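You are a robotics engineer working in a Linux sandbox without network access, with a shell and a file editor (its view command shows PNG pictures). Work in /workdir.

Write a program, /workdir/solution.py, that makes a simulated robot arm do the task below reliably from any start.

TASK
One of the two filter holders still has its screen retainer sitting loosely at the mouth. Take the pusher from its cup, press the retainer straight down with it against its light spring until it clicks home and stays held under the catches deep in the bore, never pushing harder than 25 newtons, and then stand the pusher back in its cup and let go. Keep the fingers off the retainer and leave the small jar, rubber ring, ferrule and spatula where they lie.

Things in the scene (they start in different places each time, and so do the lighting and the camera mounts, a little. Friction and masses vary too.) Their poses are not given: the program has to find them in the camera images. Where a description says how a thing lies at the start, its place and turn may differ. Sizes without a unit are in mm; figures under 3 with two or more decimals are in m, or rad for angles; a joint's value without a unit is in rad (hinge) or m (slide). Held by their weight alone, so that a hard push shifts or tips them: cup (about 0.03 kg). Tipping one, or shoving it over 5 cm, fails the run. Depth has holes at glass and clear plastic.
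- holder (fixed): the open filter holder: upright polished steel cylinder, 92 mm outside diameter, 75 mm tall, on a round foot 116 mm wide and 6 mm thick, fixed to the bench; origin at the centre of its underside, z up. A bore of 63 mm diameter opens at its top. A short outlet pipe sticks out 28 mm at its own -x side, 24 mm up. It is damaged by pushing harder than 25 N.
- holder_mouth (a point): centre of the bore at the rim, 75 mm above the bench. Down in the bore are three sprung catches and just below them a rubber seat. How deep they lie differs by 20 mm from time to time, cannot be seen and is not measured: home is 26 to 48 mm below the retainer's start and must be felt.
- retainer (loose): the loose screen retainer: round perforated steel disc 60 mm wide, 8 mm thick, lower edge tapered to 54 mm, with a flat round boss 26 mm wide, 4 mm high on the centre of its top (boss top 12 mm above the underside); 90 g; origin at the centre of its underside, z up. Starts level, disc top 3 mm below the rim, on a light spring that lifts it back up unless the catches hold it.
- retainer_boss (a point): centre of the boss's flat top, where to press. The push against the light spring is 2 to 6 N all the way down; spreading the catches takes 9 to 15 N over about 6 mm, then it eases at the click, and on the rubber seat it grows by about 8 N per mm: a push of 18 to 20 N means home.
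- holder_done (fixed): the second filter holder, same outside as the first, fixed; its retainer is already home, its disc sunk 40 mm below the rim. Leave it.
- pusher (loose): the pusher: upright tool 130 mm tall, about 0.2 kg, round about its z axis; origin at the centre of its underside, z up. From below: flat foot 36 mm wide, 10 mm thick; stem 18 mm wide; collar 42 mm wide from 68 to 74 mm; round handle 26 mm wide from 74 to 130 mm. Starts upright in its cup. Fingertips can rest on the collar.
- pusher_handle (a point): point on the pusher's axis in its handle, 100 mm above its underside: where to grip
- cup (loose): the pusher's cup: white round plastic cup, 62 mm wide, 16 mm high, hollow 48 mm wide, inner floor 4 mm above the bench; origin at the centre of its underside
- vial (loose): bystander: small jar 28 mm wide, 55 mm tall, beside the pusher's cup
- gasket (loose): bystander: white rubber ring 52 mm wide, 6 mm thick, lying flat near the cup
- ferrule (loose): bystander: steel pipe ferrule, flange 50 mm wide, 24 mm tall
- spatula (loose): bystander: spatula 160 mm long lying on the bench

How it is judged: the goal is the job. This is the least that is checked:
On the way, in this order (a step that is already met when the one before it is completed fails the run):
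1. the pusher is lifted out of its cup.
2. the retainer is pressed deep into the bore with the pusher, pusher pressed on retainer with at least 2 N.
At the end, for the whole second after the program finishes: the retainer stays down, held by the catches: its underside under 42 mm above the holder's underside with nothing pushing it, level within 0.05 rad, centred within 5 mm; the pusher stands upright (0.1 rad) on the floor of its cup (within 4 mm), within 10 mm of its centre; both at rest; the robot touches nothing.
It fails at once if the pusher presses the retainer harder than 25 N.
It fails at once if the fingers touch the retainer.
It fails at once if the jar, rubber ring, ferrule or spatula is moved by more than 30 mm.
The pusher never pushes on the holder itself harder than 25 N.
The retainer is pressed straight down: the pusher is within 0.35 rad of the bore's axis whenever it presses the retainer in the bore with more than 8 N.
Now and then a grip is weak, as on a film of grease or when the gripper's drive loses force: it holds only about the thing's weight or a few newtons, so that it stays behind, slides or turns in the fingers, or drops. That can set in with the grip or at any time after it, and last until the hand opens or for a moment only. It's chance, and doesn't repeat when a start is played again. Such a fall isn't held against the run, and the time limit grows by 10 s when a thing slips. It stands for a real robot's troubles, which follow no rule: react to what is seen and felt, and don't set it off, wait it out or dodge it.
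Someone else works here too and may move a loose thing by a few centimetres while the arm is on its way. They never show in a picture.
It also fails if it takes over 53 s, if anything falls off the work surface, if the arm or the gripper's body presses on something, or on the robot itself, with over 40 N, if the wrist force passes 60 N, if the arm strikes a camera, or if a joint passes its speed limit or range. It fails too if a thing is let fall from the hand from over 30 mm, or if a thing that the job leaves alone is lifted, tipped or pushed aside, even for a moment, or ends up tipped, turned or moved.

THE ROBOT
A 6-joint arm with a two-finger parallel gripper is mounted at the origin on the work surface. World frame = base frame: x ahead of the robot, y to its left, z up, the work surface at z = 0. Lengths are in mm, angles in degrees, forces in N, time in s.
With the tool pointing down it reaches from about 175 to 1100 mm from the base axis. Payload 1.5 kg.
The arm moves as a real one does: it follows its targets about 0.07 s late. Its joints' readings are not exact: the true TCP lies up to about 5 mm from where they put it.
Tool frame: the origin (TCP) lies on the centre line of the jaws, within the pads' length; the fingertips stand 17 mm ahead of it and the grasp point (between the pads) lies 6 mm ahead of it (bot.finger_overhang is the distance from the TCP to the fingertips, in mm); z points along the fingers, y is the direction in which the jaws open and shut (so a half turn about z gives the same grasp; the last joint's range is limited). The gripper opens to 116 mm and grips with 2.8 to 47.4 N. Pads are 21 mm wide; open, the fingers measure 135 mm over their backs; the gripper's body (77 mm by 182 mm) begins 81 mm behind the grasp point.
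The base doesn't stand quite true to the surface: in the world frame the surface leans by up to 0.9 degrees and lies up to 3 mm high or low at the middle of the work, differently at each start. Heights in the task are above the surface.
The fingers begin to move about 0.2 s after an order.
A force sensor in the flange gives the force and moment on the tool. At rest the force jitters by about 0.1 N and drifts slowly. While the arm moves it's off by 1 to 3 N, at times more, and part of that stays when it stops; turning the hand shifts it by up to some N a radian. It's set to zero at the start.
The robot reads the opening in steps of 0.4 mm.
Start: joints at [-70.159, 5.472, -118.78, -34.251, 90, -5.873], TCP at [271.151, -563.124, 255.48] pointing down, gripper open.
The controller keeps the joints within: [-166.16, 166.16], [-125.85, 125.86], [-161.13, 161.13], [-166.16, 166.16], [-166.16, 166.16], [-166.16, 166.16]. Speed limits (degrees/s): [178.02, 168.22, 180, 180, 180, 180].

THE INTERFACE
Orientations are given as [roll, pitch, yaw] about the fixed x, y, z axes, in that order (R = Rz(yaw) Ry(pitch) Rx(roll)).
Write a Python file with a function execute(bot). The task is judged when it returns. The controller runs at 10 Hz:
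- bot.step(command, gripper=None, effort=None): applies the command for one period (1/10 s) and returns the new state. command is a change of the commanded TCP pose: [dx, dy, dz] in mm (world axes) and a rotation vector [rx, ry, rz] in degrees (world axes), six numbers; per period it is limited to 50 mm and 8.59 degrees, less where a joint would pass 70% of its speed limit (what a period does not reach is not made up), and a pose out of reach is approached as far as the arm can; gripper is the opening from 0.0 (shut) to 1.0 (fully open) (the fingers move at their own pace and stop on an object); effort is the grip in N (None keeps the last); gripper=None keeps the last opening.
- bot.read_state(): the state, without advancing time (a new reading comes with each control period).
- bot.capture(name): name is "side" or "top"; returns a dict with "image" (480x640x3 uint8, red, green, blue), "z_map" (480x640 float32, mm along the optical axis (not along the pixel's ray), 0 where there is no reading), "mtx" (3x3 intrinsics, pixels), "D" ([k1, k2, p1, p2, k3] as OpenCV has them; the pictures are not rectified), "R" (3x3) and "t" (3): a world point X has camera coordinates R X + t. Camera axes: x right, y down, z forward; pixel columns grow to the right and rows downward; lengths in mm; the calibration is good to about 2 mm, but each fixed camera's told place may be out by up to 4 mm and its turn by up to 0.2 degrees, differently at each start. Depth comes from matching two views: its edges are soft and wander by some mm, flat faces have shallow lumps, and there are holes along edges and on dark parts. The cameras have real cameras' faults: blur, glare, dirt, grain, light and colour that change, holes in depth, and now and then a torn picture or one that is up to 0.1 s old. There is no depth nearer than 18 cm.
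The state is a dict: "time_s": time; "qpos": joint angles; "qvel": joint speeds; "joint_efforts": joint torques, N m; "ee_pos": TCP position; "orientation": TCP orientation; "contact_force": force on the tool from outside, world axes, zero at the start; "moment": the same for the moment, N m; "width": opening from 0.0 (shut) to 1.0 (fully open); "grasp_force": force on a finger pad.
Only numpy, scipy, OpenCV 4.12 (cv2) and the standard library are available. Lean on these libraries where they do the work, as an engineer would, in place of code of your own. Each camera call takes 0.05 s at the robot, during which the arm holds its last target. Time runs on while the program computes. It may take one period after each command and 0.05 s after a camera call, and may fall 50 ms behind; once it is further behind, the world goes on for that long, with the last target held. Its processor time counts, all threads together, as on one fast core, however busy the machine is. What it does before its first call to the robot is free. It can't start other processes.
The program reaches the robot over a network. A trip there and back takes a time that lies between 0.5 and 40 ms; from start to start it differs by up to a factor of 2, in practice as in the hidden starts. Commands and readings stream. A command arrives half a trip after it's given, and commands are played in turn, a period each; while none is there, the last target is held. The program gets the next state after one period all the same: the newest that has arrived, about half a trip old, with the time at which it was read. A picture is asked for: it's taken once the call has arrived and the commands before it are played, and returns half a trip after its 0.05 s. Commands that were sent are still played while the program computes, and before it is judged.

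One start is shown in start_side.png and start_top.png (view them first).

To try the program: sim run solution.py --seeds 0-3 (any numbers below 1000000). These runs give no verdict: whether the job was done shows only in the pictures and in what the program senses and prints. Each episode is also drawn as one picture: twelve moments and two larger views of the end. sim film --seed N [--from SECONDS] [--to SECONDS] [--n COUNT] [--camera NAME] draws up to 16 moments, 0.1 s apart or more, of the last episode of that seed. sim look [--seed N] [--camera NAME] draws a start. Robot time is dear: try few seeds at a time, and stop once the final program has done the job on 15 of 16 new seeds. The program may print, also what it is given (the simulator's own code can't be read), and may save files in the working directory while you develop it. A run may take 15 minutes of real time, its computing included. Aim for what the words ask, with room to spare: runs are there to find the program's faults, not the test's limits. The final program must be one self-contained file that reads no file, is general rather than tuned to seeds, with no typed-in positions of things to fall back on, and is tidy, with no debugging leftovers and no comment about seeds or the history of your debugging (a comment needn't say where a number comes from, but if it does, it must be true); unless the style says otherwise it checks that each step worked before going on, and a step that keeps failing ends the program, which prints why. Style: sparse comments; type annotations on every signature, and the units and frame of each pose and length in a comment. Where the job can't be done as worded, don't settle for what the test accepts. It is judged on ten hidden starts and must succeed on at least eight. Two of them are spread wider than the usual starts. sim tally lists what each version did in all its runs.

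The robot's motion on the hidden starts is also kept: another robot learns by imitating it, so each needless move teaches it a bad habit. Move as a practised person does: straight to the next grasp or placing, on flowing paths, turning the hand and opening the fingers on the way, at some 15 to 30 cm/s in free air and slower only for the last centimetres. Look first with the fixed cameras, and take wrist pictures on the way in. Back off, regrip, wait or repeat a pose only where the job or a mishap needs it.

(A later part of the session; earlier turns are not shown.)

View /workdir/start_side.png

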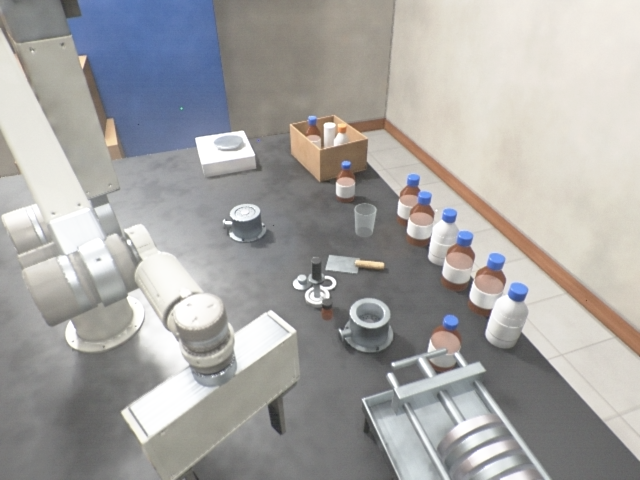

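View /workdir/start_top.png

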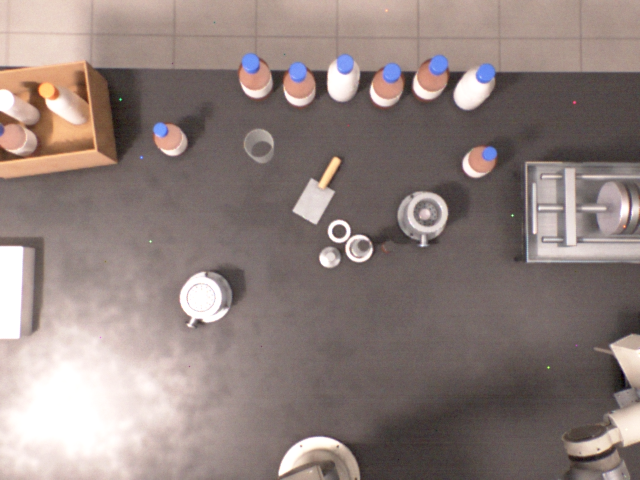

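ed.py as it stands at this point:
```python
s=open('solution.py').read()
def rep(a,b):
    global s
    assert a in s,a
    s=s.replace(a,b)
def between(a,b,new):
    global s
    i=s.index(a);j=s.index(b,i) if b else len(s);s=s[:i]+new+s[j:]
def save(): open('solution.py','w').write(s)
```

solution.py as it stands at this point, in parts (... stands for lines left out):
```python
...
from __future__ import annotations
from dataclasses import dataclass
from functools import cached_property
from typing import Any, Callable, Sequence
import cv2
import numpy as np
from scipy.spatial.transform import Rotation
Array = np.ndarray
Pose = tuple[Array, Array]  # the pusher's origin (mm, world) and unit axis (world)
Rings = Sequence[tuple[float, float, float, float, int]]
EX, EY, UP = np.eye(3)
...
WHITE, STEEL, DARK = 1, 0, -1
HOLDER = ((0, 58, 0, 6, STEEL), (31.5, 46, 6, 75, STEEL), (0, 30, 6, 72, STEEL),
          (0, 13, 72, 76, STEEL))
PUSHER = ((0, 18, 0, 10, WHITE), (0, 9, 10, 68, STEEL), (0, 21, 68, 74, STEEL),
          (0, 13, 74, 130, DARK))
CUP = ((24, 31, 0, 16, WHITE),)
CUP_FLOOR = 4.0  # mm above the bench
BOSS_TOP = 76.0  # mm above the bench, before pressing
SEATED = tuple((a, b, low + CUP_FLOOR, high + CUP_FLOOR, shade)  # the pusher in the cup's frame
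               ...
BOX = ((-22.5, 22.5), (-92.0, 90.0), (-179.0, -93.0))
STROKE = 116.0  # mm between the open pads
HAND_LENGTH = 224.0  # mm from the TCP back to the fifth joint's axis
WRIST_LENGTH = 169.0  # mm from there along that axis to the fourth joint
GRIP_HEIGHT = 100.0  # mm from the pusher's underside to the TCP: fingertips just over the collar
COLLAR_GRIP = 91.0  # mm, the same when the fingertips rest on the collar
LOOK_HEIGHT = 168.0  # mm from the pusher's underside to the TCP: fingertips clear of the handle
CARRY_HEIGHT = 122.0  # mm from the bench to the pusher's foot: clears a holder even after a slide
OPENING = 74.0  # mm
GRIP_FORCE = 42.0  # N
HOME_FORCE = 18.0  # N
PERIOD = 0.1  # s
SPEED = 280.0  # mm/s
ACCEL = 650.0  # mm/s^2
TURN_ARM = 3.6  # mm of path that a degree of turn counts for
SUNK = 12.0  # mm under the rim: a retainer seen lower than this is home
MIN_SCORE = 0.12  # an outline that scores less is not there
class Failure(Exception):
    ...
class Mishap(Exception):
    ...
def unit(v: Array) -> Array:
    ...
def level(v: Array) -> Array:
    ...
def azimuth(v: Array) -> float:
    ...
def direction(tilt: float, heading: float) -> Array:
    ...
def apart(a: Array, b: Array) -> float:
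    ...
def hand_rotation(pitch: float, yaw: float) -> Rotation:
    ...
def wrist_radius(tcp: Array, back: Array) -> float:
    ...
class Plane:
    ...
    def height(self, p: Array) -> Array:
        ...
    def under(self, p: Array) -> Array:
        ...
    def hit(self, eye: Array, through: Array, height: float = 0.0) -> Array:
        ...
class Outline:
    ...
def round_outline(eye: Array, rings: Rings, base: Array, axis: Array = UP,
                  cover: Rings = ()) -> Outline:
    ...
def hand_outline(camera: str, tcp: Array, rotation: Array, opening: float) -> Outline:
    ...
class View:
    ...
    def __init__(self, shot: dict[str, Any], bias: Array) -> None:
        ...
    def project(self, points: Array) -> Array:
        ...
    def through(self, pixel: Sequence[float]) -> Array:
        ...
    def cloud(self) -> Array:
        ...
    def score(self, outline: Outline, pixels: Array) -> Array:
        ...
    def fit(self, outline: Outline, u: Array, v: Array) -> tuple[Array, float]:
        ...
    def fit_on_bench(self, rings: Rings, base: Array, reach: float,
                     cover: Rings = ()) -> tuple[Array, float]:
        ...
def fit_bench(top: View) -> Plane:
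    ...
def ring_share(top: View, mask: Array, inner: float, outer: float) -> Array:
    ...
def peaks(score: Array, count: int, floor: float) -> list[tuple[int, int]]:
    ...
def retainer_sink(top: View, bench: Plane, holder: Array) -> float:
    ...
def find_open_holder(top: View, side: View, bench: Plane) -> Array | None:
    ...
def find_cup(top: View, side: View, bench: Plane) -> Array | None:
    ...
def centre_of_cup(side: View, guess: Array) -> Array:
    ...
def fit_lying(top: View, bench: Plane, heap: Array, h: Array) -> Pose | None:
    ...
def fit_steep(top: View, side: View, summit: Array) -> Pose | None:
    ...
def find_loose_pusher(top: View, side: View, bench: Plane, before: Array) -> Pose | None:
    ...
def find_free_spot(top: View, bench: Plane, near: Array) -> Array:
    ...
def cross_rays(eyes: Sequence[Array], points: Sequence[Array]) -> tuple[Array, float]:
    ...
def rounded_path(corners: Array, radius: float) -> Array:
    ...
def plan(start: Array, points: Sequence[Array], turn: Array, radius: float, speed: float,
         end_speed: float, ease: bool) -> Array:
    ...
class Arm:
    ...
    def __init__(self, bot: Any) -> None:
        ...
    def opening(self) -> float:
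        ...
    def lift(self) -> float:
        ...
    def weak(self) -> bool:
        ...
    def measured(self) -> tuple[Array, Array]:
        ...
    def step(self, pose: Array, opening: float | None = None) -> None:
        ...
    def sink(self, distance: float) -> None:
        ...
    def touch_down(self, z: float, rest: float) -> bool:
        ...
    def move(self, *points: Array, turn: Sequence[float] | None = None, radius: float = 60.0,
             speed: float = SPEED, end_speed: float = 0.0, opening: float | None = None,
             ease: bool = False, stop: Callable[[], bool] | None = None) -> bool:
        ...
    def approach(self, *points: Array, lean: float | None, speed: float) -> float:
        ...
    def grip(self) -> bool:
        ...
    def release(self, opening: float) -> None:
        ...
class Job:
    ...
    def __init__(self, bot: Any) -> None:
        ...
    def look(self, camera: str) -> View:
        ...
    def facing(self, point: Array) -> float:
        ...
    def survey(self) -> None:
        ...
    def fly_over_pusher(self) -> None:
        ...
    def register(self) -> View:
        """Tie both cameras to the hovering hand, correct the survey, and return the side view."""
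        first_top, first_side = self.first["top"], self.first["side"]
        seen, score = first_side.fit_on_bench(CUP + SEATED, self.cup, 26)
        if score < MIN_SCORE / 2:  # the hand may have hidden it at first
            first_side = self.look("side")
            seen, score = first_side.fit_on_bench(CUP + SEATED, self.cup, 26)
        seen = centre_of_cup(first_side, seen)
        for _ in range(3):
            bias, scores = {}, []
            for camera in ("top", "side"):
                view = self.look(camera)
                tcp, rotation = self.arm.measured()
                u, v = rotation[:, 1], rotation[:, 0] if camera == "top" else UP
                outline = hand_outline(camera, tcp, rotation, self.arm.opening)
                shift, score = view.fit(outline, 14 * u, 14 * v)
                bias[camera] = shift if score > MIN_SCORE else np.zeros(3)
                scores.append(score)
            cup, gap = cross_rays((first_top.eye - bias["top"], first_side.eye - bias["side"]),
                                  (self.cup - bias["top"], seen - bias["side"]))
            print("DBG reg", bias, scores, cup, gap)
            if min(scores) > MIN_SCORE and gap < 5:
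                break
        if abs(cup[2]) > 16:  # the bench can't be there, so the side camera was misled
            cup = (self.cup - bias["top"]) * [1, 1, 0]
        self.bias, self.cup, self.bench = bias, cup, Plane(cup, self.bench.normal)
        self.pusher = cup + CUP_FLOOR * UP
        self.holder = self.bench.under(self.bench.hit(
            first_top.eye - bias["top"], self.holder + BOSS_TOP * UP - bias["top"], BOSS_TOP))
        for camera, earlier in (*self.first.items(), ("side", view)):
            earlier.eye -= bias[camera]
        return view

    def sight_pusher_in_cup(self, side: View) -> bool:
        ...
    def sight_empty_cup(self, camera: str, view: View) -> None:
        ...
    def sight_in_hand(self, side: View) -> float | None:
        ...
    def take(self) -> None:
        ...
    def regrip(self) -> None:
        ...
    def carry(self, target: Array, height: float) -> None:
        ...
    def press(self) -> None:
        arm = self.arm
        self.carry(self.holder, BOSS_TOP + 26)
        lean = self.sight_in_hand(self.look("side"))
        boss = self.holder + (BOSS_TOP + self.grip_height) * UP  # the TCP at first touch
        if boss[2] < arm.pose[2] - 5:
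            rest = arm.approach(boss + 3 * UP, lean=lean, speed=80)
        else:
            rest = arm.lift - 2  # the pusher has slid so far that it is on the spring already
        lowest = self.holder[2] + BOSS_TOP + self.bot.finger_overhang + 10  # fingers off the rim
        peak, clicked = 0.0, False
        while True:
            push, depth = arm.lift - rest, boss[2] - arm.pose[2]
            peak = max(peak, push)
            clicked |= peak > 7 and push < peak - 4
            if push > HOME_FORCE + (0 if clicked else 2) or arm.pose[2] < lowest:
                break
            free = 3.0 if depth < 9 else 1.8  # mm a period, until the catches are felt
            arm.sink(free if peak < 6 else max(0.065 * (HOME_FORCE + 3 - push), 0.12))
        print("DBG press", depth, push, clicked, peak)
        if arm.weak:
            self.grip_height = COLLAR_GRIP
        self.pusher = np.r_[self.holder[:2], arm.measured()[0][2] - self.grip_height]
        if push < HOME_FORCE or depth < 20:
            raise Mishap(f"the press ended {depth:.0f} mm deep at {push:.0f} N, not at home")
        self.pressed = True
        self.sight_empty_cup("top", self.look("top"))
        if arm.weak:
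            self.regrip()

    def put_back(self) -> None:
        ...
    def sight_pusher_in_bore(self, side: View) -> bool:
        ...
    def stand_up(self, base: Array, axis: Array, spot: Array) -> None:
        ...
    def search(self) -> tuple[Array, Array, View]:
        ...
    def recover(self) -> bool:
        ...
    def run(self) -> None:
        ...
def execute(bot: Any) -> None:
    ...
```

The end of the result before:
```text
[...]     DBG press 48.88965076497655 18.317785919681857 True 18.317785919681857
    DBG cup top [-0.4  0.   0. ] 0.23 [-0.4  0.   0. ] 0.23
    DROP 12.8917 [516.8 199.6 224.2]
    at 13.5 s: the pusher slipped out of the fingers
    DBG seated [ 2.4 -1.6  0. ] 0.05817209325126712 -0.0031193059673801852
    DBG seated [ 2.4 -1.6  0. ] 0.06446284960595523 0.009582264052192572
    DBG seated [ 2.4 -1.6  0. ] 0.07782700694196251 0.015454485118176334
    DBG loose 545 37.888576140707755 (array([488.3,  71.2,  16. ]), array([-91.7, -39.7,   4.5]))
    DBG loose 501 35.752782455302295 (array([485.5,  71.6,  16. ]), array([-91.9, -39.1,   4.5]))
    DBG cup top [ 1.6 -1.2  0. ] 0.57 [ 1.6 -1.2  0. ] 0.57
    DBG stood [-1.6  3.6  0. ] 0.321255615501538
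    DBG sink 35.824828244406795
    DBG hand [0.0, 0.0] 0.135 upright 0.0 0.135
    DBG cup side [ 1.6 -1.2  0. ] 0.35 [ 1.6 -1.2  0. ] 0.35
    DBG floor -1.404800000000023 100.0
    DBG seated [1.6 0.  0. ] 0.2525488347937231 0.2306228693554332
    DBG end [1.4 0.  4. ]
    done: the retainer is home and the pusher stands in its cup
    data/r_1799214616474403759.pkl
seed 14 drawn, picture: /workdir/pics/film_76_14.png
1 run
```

```bash
cd /workdir; cp solution.py dbg_solution.py; sed -i '/print("DBG/d' solution.py; python3 - <<'E'
from ed import *
rep("        if push < HOME_FORCE or depth < 20:","        if push < HOME_FORCE or (depth < 20 and not clicked):")
rep("        self.pressed = True\n",'        self.pressed = True\n        print(f"the retainer is seated: {push:.1f} N, {\'after a\' if clicked else \'no\'} click")\n')
rep('''            bias, scores = {}, []
''','''            bias, scores = {}, []
''')
save()
E
awk 'length>100{print FILENAME": "FNR}' solution.py; wc -l solution.py; sed -n '1,62p;395,900p' solution.py
```

```text
solution.py: 645
870 solution.py
"""Press the loose screen retainer home with the pusher, then stand the pusher back in its cup.

Lengths are in mm, angles in degrees, forces in N, times in s; points are in the world (base)
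frame unless a comment names another. A hand pose is [x, y, z, pitch, yaw] of the TCP, with the
roll fixed at 180 (fingers down), so that pitch is a turn about the jaws' axis.
"""
from __future__ import annotations

from dataclasses import dataclass
from functools import cached_property
from typing import Any, Callable, Sequence

import cv2
import numpy as np
from scipy.spatial.transform import Rotation

Array = np.ndarray
Pose = tuple[Array, Array]  # the pusher's origin (mm, world) and unit axis (world)
Rings = Sequence[tuple[float, float, float, float, int]]

EX, EY, UP = np.eye(3)

# Round things as stacked rings: inner radius, outer radius, bottom, top (mm, in the thing's own
# frame) and the shade of the ring's flank.
WHITE, STEEL, DARK = 1, 0, -1
HOLDER = ((0, 58, 0, 6, STEEL), (31.5, 46, 6, 75, STEEL), (0, 30, 6, 72, STEEL),
          (0, 13, 72, 76, STEEL))
PUSHER = ((0, 18, 0, 10, WHITE), (0, 9, 10, 68, STEEL), (0, 21, 68, 74, STEEL),
          (0, 13, 74, 130, DARK))
CUP = ((24, 31, 0, 16, WHITE),)
CUP_FLOOR = 4.0  # mm above the bench
BOSS_TOP = 76.0  # mm above the bench, before pressing
SEATED = tuple((a, b, low + CUP_FLOOR, high + CUP_FLOOR, shade)  # the pusher in the cup's frame
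               for a, b, low, high, shade in PUSHER)

# The gripper's box as the cameras see it: (least, most) in mm along the tool frame's x, y, z.
BOX = ((-22.5, 22.5), (-92.0, 90.0), (-179.0, -93.0))
STROKE = 116.0  # mm between the open pads
HAND_LENGTH = 224.0  # mm from the TCP back to the fifth joint's axis
WRIST_LENGTH = 169.0  # mm from there along that axis to the fourth joint

GRIP_HEIGHT = 100.0  # mm from the pusher's underside to the TCP: fingertips just over the collar
COLLAR_GRIP = 91.0  # mm, the same when the fingertips rest on the collar
LOOK_HEIGHT = 168.0  # mm from the pusher's underside to the TCP: fingertips clear of the handle
CARRY_HEIGHT = 122.0  # mm from the bench to the pusher's foot: clears a holder even after a slide
OPENING = 74.0  # mm
GRIP_FORCE = 42.0  # N
HOME_FORCE = 18.0  # N

PERIOD = 0.1  # s
SPEED = 280.0  # mm/s
ACCEL = 650.0  # mm/s^2
TURN_ARM = 3.6  # mm of path that a degree of turn counts for
SUNK = 12.0  # mm under the rim: a retainer seen lower than this is home
MIN_SCORE = 0.12  # an outline that scores less is not there


class Failure(Exception):
    """The job can't go on."""


class Mishap(Exception):
    free = top.depth > 0
    for taken, margin in ((bright | (np.abs(h) > 14), 50), (h > 50, 85), (h > 110, 130)):
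        free &= scale * cv2.distanceTransform((~taken).astype(np.uint8), cv2.DIST_L2, 5) > margin
    spots = top.cloud[free].astype(float)
    spots = spots[np.abs(np.hypot(spots[:, 0], spots[:, 1]) - 490) < 90]
    if not len(spots):
        raise Failure("no free place to stand the pusher")
    return bench.under(spots[np.linalg.norm(spots - near, axis=1).argmin()])


def cross_rays(eyes: Sequence[Array], points: Sequence[Array]) -> tuple[Array, float]:
    """The point nearest two rays, and the gap between them (mm, world)."""
    a, b = (unit(p - e) for e, p in zip(eyes, points))
    s, t = np.linalg.lstsq(np.c_[a, -b], eyes[1] - eyes[0], rcond=None)[0]
    p, q = eyes[0] + s * a, eyes[1] + t * b
    return (p + q) / 2, float(np.linalg.norm(p - q))


# ---------------------------------------------------------------- moving

def rounded_path(corners: Array, radius: float) -> Array:
    """Dense points along a polyline whose corners are cut by arcs from `radius` mm away."""
    legs = np.linalg.norm(np.diff(corners, axis=0), axis=1) + 1e-9
    room = legs / 2
    room[[0, -1]] = 0.98 * legs[[0, -1]]
    u = np.linspace(0, 1, 600)[:, None]
    pieces = [corners[:1]]
    for i in range(1, len(corners) - 1):
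        c = corners[i]
        a = c + (corners[i - 1] - c) * min(radius, room[i - 1]) / legs[i - 1]
        b = c + (corners[i + 1] - c) * min(radius, room[i]) / legs[i]
        pieces.append((1 - u) ** 2 * a + 2 * u * (1 - u) * c + u ** 2 * b)
    return np.vstack([*pieces, corners[-1:]])


def plan(start: Array, points: Sequence[Array], turn: Array, radius: float, speed: float,
         end_speed: float, ease: bool) -> Array:
    """Hand poses, one a period, from start through points, ending at turn = [pitch, yaw]."""
    path = rounded_path(np.array([start[:3], *points]), radius)
    s = np.r_[0, np.cumsum(np.linalg.norm(np.diff(path, axis=0), axis=1))]
    u = np.linspace(0, 1, 200)
    blend = (u * u * (3 - 2 * u))[:, None]
    poses = np.c_[np.array([np.interp(u * s[-1], s, c) for c in path.T]).T,
                  start[3:] + blend * (turn - start[3:])]
    hops = np.diff(poses * [1, 1, 1, TURN_ARM, TURN_ARM], axis=0) + 1e-9
    ds = np.linalg.norm(hops, axis=1)
    bend = np.linalg.norm(np.diff(unit(hops), axis=0), axis=1) / ds[1:] + 1e-9
    v = np.r_[0, np.clip(np.sqrt(ACCEL / bend), 40, speed), end_speed]
    if ease:  # the arm strays sideways when it sets off briskly
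        v = np.minimum(v, 22 + 3.5 * np.r_[0, np.cumsum(ds)])
    for i in range(len(ds)):
        v[i + 1] = min(v[i + 1], np.sqrt(v[i] ** 2 + 2 * ACCEL * ds[i]))
    for i in reversed(range(len(ds))):
        v[i] = min(v[i], np.sqrt(v[i + 1] ** 2 + 1.3 * ACCEL * ds[i]))
    t = np.r_[0, np.cumsum(2 * ds / (v[1:] + v[:-1]))]
    times = np.linspace(0, t[-1], int(np.ceil(t[-1] / PERIOD)) + 1)[1:]
    return np.array([np.interp(times, t, c) for c in poses.T]).T


class Arm:
    """Keeps the commanded hand pose and, while the pusher is held, watches the grip."""

    def __init__(self, bot: Any) -> None:
        self.bot = bot
        self.state = bot.read_state()
        self.pose = np.r_[self.state["ee_pos"], self.state["orientation"][1:]]
        self.holding = False

    @property
    def opening(self) -> float:
        return self.state["width"] * STROKE

    @property
    def lift(self) -> float:
        """The upward force on the tool (N), untared."""
        return float(self.state["contact_force"][2])

    @property
    def weak(self) -> bool:
        return self.holding and self.state["grasp_force"] < 0.8 * GRIP_FORCE

    def measured(self) -> tuple[Array, Array]:
        """The TCP's position (mm, world) and rotation matrix as the joints read now."""
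        self.state = self.bot.read_state()
        rotation = Rotation.from_euler("xyz", self.state["orientation"], degrees=True)
        return np.array(self.state["ee_pos"]), rotation.as_matrix()

    def step(self, pose: Array, opening: float | None = None) -> None:
        turn = hand_rotation(*pose[3:]) * hand_rotation(*self.pose[3:]).inv()
        self.state = self.bot.step(np.r_[pose[:3] - self.pose[:3], turn.as_rotvec(degrees=True)],
                                   None if opening is None else opening / STROKE, GRIP_FORCE)
        self.pose = pose.copy()
        if self.holding and self.opening < 20:
            self.holding = False
            raise Mishap("the pusher slipped out of the fingers")

    def sink(self, distance: float) -> None:
        self.step(self.pose - [0, 0, distance, 0, 0])

    def touch_down(self, z: float, rest: float) -> bool:
        """Lower until the force rises above `rest`, expecting that at TCP height z (mm)."""
        while self.pose[2] > z - 16:
            if self.lift - rest > 2.5:
                return True
            self.sink(float(np.clip(0.3 * (self.pose[2] - z), 0.9, 2.4)))
        return False

    def move(self, *points: Array, turn: Sequence[float] | None = None, radius: float = 60.0,
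             speed: float = SPEED, end_speed: float = 0.0, opening: float | None = None,
             ease: bool = False, stop: Callable[[], bool] | None = None) -> bool:
        """Flow through TCP points (mm, world); False if `stop` cut the move short."""
        goal = self.pose[3:] if turn is None else np.array(turn, float)
        for pose in plan(self.pose, points, goal, radius, speed, end_speed, ease):
            self.step(pose, opening)
            if stop is not None and stop():
                return False
        return True

    def approach(self, *points: Array, lean: float | None, speed: float) -> float:
        """Bring the held pusher down upright, stopping at a touch; returns the free-air `lift`."""
        rest = self.lift
        self.move(*points, turn=self.pose[3:] - [lean or 0, 0], radius=20, end_speed=25,
                  speed=25 if lean is None or self.weak else speed,
                  stop=lambda: self.lift - rest > 5)
        return rest + float(np.clip(self.lift - rest, -2, 2)) / 2

    def grip(self) -> bool:
        """Shut the fingers; True if they stop at the handle's width."""
        for i in range(14):
            before = self.opening
            self.step(self.pose, 0.0)
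            if self.opening < 20 or self.state["grasp_force"] > 0.9 * GRIP_FORCE:
                break
            if i > 2 and abs(before - self.opening) < 0.5:
                break
        self.holding = 22 < self.opening < 31
        return self.holding

    def release(self, opening: float) -> None:
        self.holding = False
        for _ in range(10):
            self.step(self.pose, opening)
            if self.opening > 36:
                return
        raise Failure("the fingers don't open")


# ---------------------------------------------------------------- the job

class Job:
    bench: Plane
    holder: Array  # the open holder's origin, mm, world
    cup: Array  # the cup's origin, mm, world
    pusher: Array  # the pusher's origin where it last stood, mm, world
    first: dict[str, View]  # each camera's picture before anything moved
    relief: Array  # heights over the bench (mm) in the first top picture, less the pusher

    def __init__(self, bot: Any) -> None:
        self.bot = bot
        self.arm = Arm(bot)
        self.bias = {"top": np.zeros(3), "side": np.zeros(3)}
        self.grip_height = GRIP_HEIGHT  # mm from the pusher's underside to the TCP
        self.pressed = False

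    def look(self, camera: str) -> View:
        return View(self.bot.capture(camera), self.bias[camera])

    def facing(self, point: Array) -> float:
        """The yaw at which the side camera looks between the fingers at point."""
        return azimuth(self.first["side"].eye - point)

    def survey(self) -> None:
        for _ in range(4):
            top, side = self.look("top"), self.look("side")
            bench = fit_bench(top)
            holder, cup = find_open_holder(top, side, bench), find_cup(top, side, bench)
            if holder is not None and cup is not None:
                self.bench, self.holder, self.cup = bench, holder, cup
                self.first = {"top": top, "side": side}
                self.pusher, self.relief = cup + CUP_FLOOR * UP, bench.height(top.cloud)
                self.relief[np.linalg.norm((top.cloud - cup)[..., :2], axis=2) < 36] = 10
                return
        raise Failure("can't find the " + ("open holder" if holder is None else "pusher's cup"))

    def fly_over_pusher(self) -> None:
        arm, hover = self.arm, self.pusher + LOOK_HEIGHT * UP
        rise = min(50.0, apart(hover, arm.pose[:3]) / 3)
        arm.move(hover + rise * UP, hover, turn=(0, self.facing(hover)), radius=150,
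                 opening=OPENING)

    def register(self) -> View:
        """Tie both cameras to the hovering hand, correct the survey, and return the side view."""
        first_top, first_side = self.first["top"], self.first["side"]
        seen, score = first_side.fit_on_bench(CUP + SEATED, self.cup, 26)
        if score < MIN_SCORE / 2:  # the hand may have hidden it at first
            first_side = self.look("side")
            seen, score = first_side.fit_on_bench(CUP + SEATED, self.cup, 26)
        seen = centre_of_cup(first_side, seen)
        for _ in range(3):
            bias, scores = {}, []
            for camera in ("top", "side"):
                view = self.look(camera)
                tcp, rotation = self.arm.measured()
                u, v = rotation[:, 1], rotation[:, 0] if camera == "top" else UP
                outline = hand_outline(camera, tcp, rotation, self.arm.opening)
                shift, score = view.fit(outline, 14 * u, 14 * v)
                bias[camera] = shift if score > MIN_SCORE else np.zeros(3)
                scores.append(score)
            cup, gap = cross_rays((first_top.eye - bias["top"], first_side.eye - bias["side"]),
                                  (self.cup - bias["top"], seen - bias["side"]))
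            if min(scores) > MIN_SCORE and gap < 5:
                break
        if abs(cup[2]) > 16:  # the bench can't be there, so the side camera was misled
            cup = (self.cup - bias["top"]) * [1, 1, 0]
        self.bias, self.cup, self.bench = bias, cup, Plane(cup, self.bench.normal)
        self.pusher = cup + CUP_FLOOR * UP
        self.holder = self.bench.under(self.bench.hit(
            first_top.eye - bias["top"], self.holder + BOSS_TOP * UP - bias["top"], BOSS_TOP))
        for camera, earlier in (*self.first.items(), ("side", view)):
            earlier.eye -= bias[camera]
        return view

    def sight_pusher_in_cup(self, side: View) -> bool:
        """Update cup and pusher; a shift of the cup is believed once two pictures show it."""
        last = self.cup
        for _ in range(3):
            cup, _ = side.fit_on_bench(CUP + SEATED, self.cup, 70)
            pusher, score = side.fit_on_bench(SEATED, cup, 6, cover=CUP)
            if score > 0.7 * MIN_SCORE and apart(cup, last) < 6:
                if apart(cup, self.cup) > 6:
                    old, new = (side.fit_on_bench(CUP, c, 2)[1] for c in (self.cup, cup))
                    if old > new + MIN_SCORE / 2:  # the pusher stands beside the cup
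                        return False
                    self.cup = self.bench.under(centre_of_cup(side, cup))
                self.pusher = self.bench.under((pusher + cup) / 2) + CUP_FLOOR * UP
                return True
            last, side = cup, self.look("side")
        return False

    def sight_empty_cup(self, camera: str, view: View) -> None:
        """Update cup; a large shift is believed once two pictures show it."""
        near, near_score = view.fit_on_bench(CUP, self.cup, 4)
        far, far_score = view.fit_on_bench(CUP, self.cup, 70)
        if far_score > max(1.4 * near_score, 1.5 * MIN_SCORE):
            # What looked like the cup there from the start is some other ring.
            if self.first[camera].fit_on_bench(CUP, far, 0)[1] < 0.6 * far_score:
                again = self.look(camera).fit_on_bench(CUP, self.cup, 70)[0]
                if apart(again, far) < 5:
                    self.cup = self.bench.under((again + far) / 2)
        elif near_score > 1.5 * MIN_SCORE:
            self.cup = self.bench.under(near if apart(near, self.cup) > 3 else (near + self.cup) / 2)

    def sight_in_hand(self, side: View) -> float | None:
        """Update grip_height; the held pusher's lean about the jaws (degrees), None if unseen."""
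        tcp, rotation = self.arm.measured()
        outline = round_outline(side.eye, PUSHER, tcp - GRIP_HEIGHT * UP)
        slides, leans = np.arange(-12.0, 46.0, 1.5), np.arange(-24.0, 25.0, 2.0)  # mm, degrees
        turns = Rotation.from_rotvec(leans[:, None] * level(rotation[:, 1]), degrees=True)
        points = outline.points - tcp - slides[:, None, None] * UP
        pixels = side.project(tcp + points @ turns.as_matrix()[:, None])
        pixels = pixels.reshape(-1, *pixels.shape[2:])
        scores = np.max([side.score(outline, pixels + [du, 0]) for du in (-1, 0, 1)], axis=0)
        scores = scores.reshape(len(leans), len(slides))
        # A change has to be plain to be believed.
        scores[leans != 0] -= 0.035
        scores[:, np.abs(GRIP_HEIGHT + slides - self.grip_height) > 5] -= 0.015
        i, j = np.unravel_index(scores.argmax(), scores.shape)
        if scores[i, j] < 0.5 * MIN_SCORE:
            return None
        if abs(GRIP_HEIGHT + slides[j] - self.grip_height) > 5:
            self.grip_height = max(GRIP_HEIGHT + float(slides[j]), COLLAR_GRIP)
        return float(leans[i])

    def take(self) -> None:
        """Come down on the standing pusher and grip its handle."""
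        arm, goal = self.arm, self.pusher + GRIP_HEIGHT * UP
        drop = arm.pose[2] - goal[2]
        above = [goal + (drop - 10) * UP] if drop > 25 else []
        opening = min(OPENING, 46 + 2 * apart(arm.pose, goal))
        rest = arm.lift
        if not arm.move(*above, goal, radius=30, speed=150, opening=opening,
                        stop=lambda: arm.lift - rest > 7):
            raise Mishap("a finger came down on something")
        if not arm.grip():
            raise Mishap("the fingers missed the handle")
        self.grip_height = GRIP_HEIGHT

    def regrip(self) -> None:
        print("the grip is weak: gripping afresh")
        self.arm.release(46)
        self.take()

    def carry(self, target: Array, height: float) -> None:
        """Take the pusher's foot over everything to `height` mm above target."""
        arm = self.arm
        for retry in (True, False):
            start = arm.pose[:3].copy()
            z = max(self.bench.under(start)[2], target[2]) + CARRY_HEIGHT + self.grip_height
            yaw = max(arm.pose[4], azimuth(target) - 150)  # keeps the last joint in range
            if arm.move(np.r_[start[:2], max(z, start[2] + 1)], np.r_[target[:2], z],
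                        target + (height + self.grip_height) * UP, turn=(arm.pose[3], yaw),
                        radius=45, ease=True,
                        stop=lambda: retry and arm.weak and arm.pose[2] - start[2] < 25
                        and start[2] - self.pusher[2] < self.grip_height + 5):
                return
            arm.step(arm.pose)
            arm.touch_down(start[2], arm.lift)
            self.regrip()

    def press(self) -> None:
        arm = self.arm
        self.carry(self.holder, BOSS_TOP + 26)
        lean = self.sight_in_hand(self.look("side"))
        boss = self.holder + (BOSS_TOP + self.grip_height) * UP  # the TCP at first touch
        if boss[2] < arm.pose[2] - 5:
            rest = arm.approach(boss + 3 * UP, lean=lean, speed=80)
        else:
            rest = arm.lift - 2  # the pusher has slid so far that it is on the spring already
        lowest = self.holder[2] + BOSS_TOP + self.bot.finger_overhang + 10  # fingers off the rim
        peak, clicked = 0.0, False
        while True:
            push, depth = arm.lift - rest, boss[2] - arm.pose[2]
            peak = max(peak, push)
            clicked |= peak > 7 and push < peak - 4
            if push > HOME_FORCE + (0 if clicked else 2) or arm.pose[2] < lowest:
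                break
            free = 3.0 if depth < 9 else 1.8  # mm a period, until the catches are felt
            arm.sink(free if peak < 6 else max(0.065 * (HOME_FORCE + 3 - push), 0.12))
        if arm.weak:
            self.grip_height = COLLAR_GRIP
        self.pusher = np.r_[self.holder[:2], arm.measured()[0][2] - self.grip_height]
        if push < HOME_FORCE or (depth < 20 and not clicked):
            raise Mishap(f"the press ended {depth:.0f} mm deep at {push:.0f} N, not at home")
        self.pressed = True
        print(f"the retainer is seated: {push:.1f} N, {'after a' if clicked else 'no'} click")
        self.sight_empty_cup("top", self.look("top"))
        if arm.weak:
            self.regrip()

    def put_back(self) -> None:
        arm = self.arm
        self.carry(self.cup, 64)
        top, side = self.look("top"), self.look("side")
        if retainer_sink(top, self.bench, self.holder) < SUNK / 2:
            self.pressed = False
            raise Mishap("the retainer came back up")
        gripped_at = self.grip_height
        lean = self.sight_in_hand(side)
        self.sight_empty_cup("side", side)
        floor = self.cup + (CUP_FLOOR + self.grip_height) * UP  # the TCP at touchdown
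        rest = arm.approach(np.r_[floor[:2], max(arm.pose[2] - 10, floor[2] + 24)],
                            floor + 16 * UP, lean=lean, speed=120)
        touched = arm.touch_down(floor[2], rest)
        on_rim = arm.pose[2] > floor[2] + max(gripped_at - self.grip_height, 0) + 7
        if not arm.weak and (on_rim or not touched):
            arm.move(arm.pose[:3] + 30 * UP, ease=True)
            raise Mishap("the foot didn't reach the cup's floor")
        self.pusher = self.cup + CUP_FLOOR * UP
        arm.release(56)
        arm.move(np.r_[arm.pose[:2], self.pusher[2] + LOOK_HEIGHT])
        if not self.sight_pusher_in_cup(self.look("side")):
            raise Mishap("the pusher isn't standing in its cup")

    def sight_pusher_in_bore(self, side: View) -> bool:
        outline = round_outline(side.eye, PUSHER[1:], self.holder + 52 * UP)
        shift, score = side.fit(outline, 12 * level(side.rot[0]), 28 * UP)
        self.pusher = self.holder + 52 * UP + shift
        return score > 1.3 * MIN_SCORE

    def stand_up(self, base: Array, axis: Array, spot: Array) -> None:
        """Grip the fallen pusher (origin in mm, world) and stand it on a spot of the bench."""
        arm, tilt = self.arm, float(np.degrees(np.arccos(axis[2])))
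        height = GRIP_HEIGHT + 5
        # The hand leans towards the handle's end, as far as the folded elbow allows.
        pitch = min(tilt, float(np.clip(tilt - 65, 30, 45)))
        while (wrist_radius(base + height * axis, back := direction(pitch, azimuth(axis))) < 178
               and pitch > tilt - 95):
            pitch -= 3
        goal = base + height * axis + 6 * back
        goal[2] = max(goal[2], self.bench.under(goal)[2] + 25)
        # Of the two yaws that give this grasp, one that leaves the last joint in range.
        sign, yaw = 1, azimuth(goal) + (azimuth(axis) - azimuth(goal) + 180) % 360 - 180
        if abs(yaw - azimuth(goal)) > 130:
            sign, yaw = -1, yaw - np.copysign(180, yaw - azimuth(goal))
        over = goal + 50 * back
        high = max(over[2] + 40, self.bench.under(goal)[2] + 200)
        arm.move(np.r_[over[:2], high], over, turn=(sign * pitch, yaw), opening=52)
        if np.linalg.norm(arm.measured()[0] - over) > 20:
            raise Failure("the fallen pusher is out of reach")
        rest = arm.lift
        if not arm.move(goal, speed=60, stop=lambda: arm.lift - rest > 8) or not arm.grip():
            raise Mishap("the fingers missed the fallen pusher")
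        arm.move(goal + 70 * axis if tilt < 45 else np.r_[goal[:2], high - 60], ease=True)
        # The hand ends up leaning outwards and to the left, where the wrist has room.
        turn = (sign * (pitch - tilt), azimuth(spot) + (-120 if sign > 0 else 60))
        down = spot + height * UP + 6 * direction(*turn)
        arm.move(np.r_[arm.pose[:2], high + 20], np.r_[down[:2], high + 20], down + 25 * UP,
                 turn=turn, end_speed=25)
        if not arm.touch_down(down[2], arm.lift):
            raise Mishap("the pusher didn't meet the bench")
        self.pusher = spot
        arm.release(OPENING)
        arm.move(arm.pose[:3] + 30 * UP, spot + (LOOK_HEIGHT + 20) * UP, spot + LOOK_HEIGHT * UP,
                 turn=(0, self.facing(spot)))

    def search(self) -> tuple[Array, Array, View]:
        """Swing the arm aside and find the pusher: origin (mm, world), axis and the top view."""
        arm, heading = self.arm, azimuth(self.arm.pose)
        for swing in (40, -40):
            aside = 450 * direction(90, heading + swing) + 270 * UP
            arm.move(np.r_[arm.pose[:2], 271], aside,
                     turn=(0, min(heading + swing - 100, arm.pose[4] + swing)), opening=OPENING)
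            last = None
            for i in range(12):
                top = self.look("top")
                found = find_loose_pusher(top, self.look("side"), self.bench, self.relief)
                if found is None and last is None and i > 1:
                    break
                if found and last and all(apart(found[0] + k * found[1], last[0] + k * last[1]) < 7
                                          for k in (50, 100)):
                    return *found, top
                last = found or last
                for _ in range(3):  # it may still be rolling
                    arm.step(arm.pose)
        raise Failure("can't find the fallen pusher")

    def recover(self) -> bool:
        """Get the hand back over the standing pusher; True if that stands in its cup."""
        arm = self.arm
        arm.move(arm.pose[:3] + 20 * UP, opening=OPENING, speed=60)
        side = self.look("side")
        if apart(arm.pose, self.cup) < 90 and self.sight_pusher_in_cup(side):
            self.fly_over_pusher()
            return True
        if apart(arm.pose, self.holder) < 90 and self.sight_pusher_in_bore(side):
            self.fly_over_pusher()
            return False
        base, axis, top = self.search()
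        self.sight_empty_cup("top", top)
        if axis[2] > np.cos(np.radians(9)):
            self.pusher = base
            self.fly_over_pusher()
        else:
            self.stand_up(base, axis, find_free_spot(top, self.bench, base + 65 * axis))
            pusher, score = self.look("side").fit_on_bench(PUSHER, self.pusher, 16)
            if score < MIN_SCORE:
                raise Mishap("the pusher didn't stay standing")
            self.pusher = pusher
        return apart(self.pusher, self.cup) < 8 and self.bench.height(self.pusher) < 10

    def run(self) -> None:
        self.survey()
        self.fly_over_pusher()
        if not self.sight_pusher_in_cup(self.register()):
            print("the side camera doesn't show the pusher: going by the first pictures")
        for attempt in range(5):
            try:
                if not self.arm.holding:
                    if attempt and self.recover() and self.pressed:
                        return
                    self.take()
                if not self.pressed:
                    self.press()
                self.put_back()
                return
            except Mishap as mishap:
                print(f"at {self.arm.state['time_s']:.1f} s: {mishap}")
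        raise Failure("too many mishaps")


def execute(bot: Any) -> None:
    try:
        Job(bot).run()
        print("done: the retainer is home and the pusher stands in its cup")
    except Failure as reason:
        print(f"stopped: {reason}")
```

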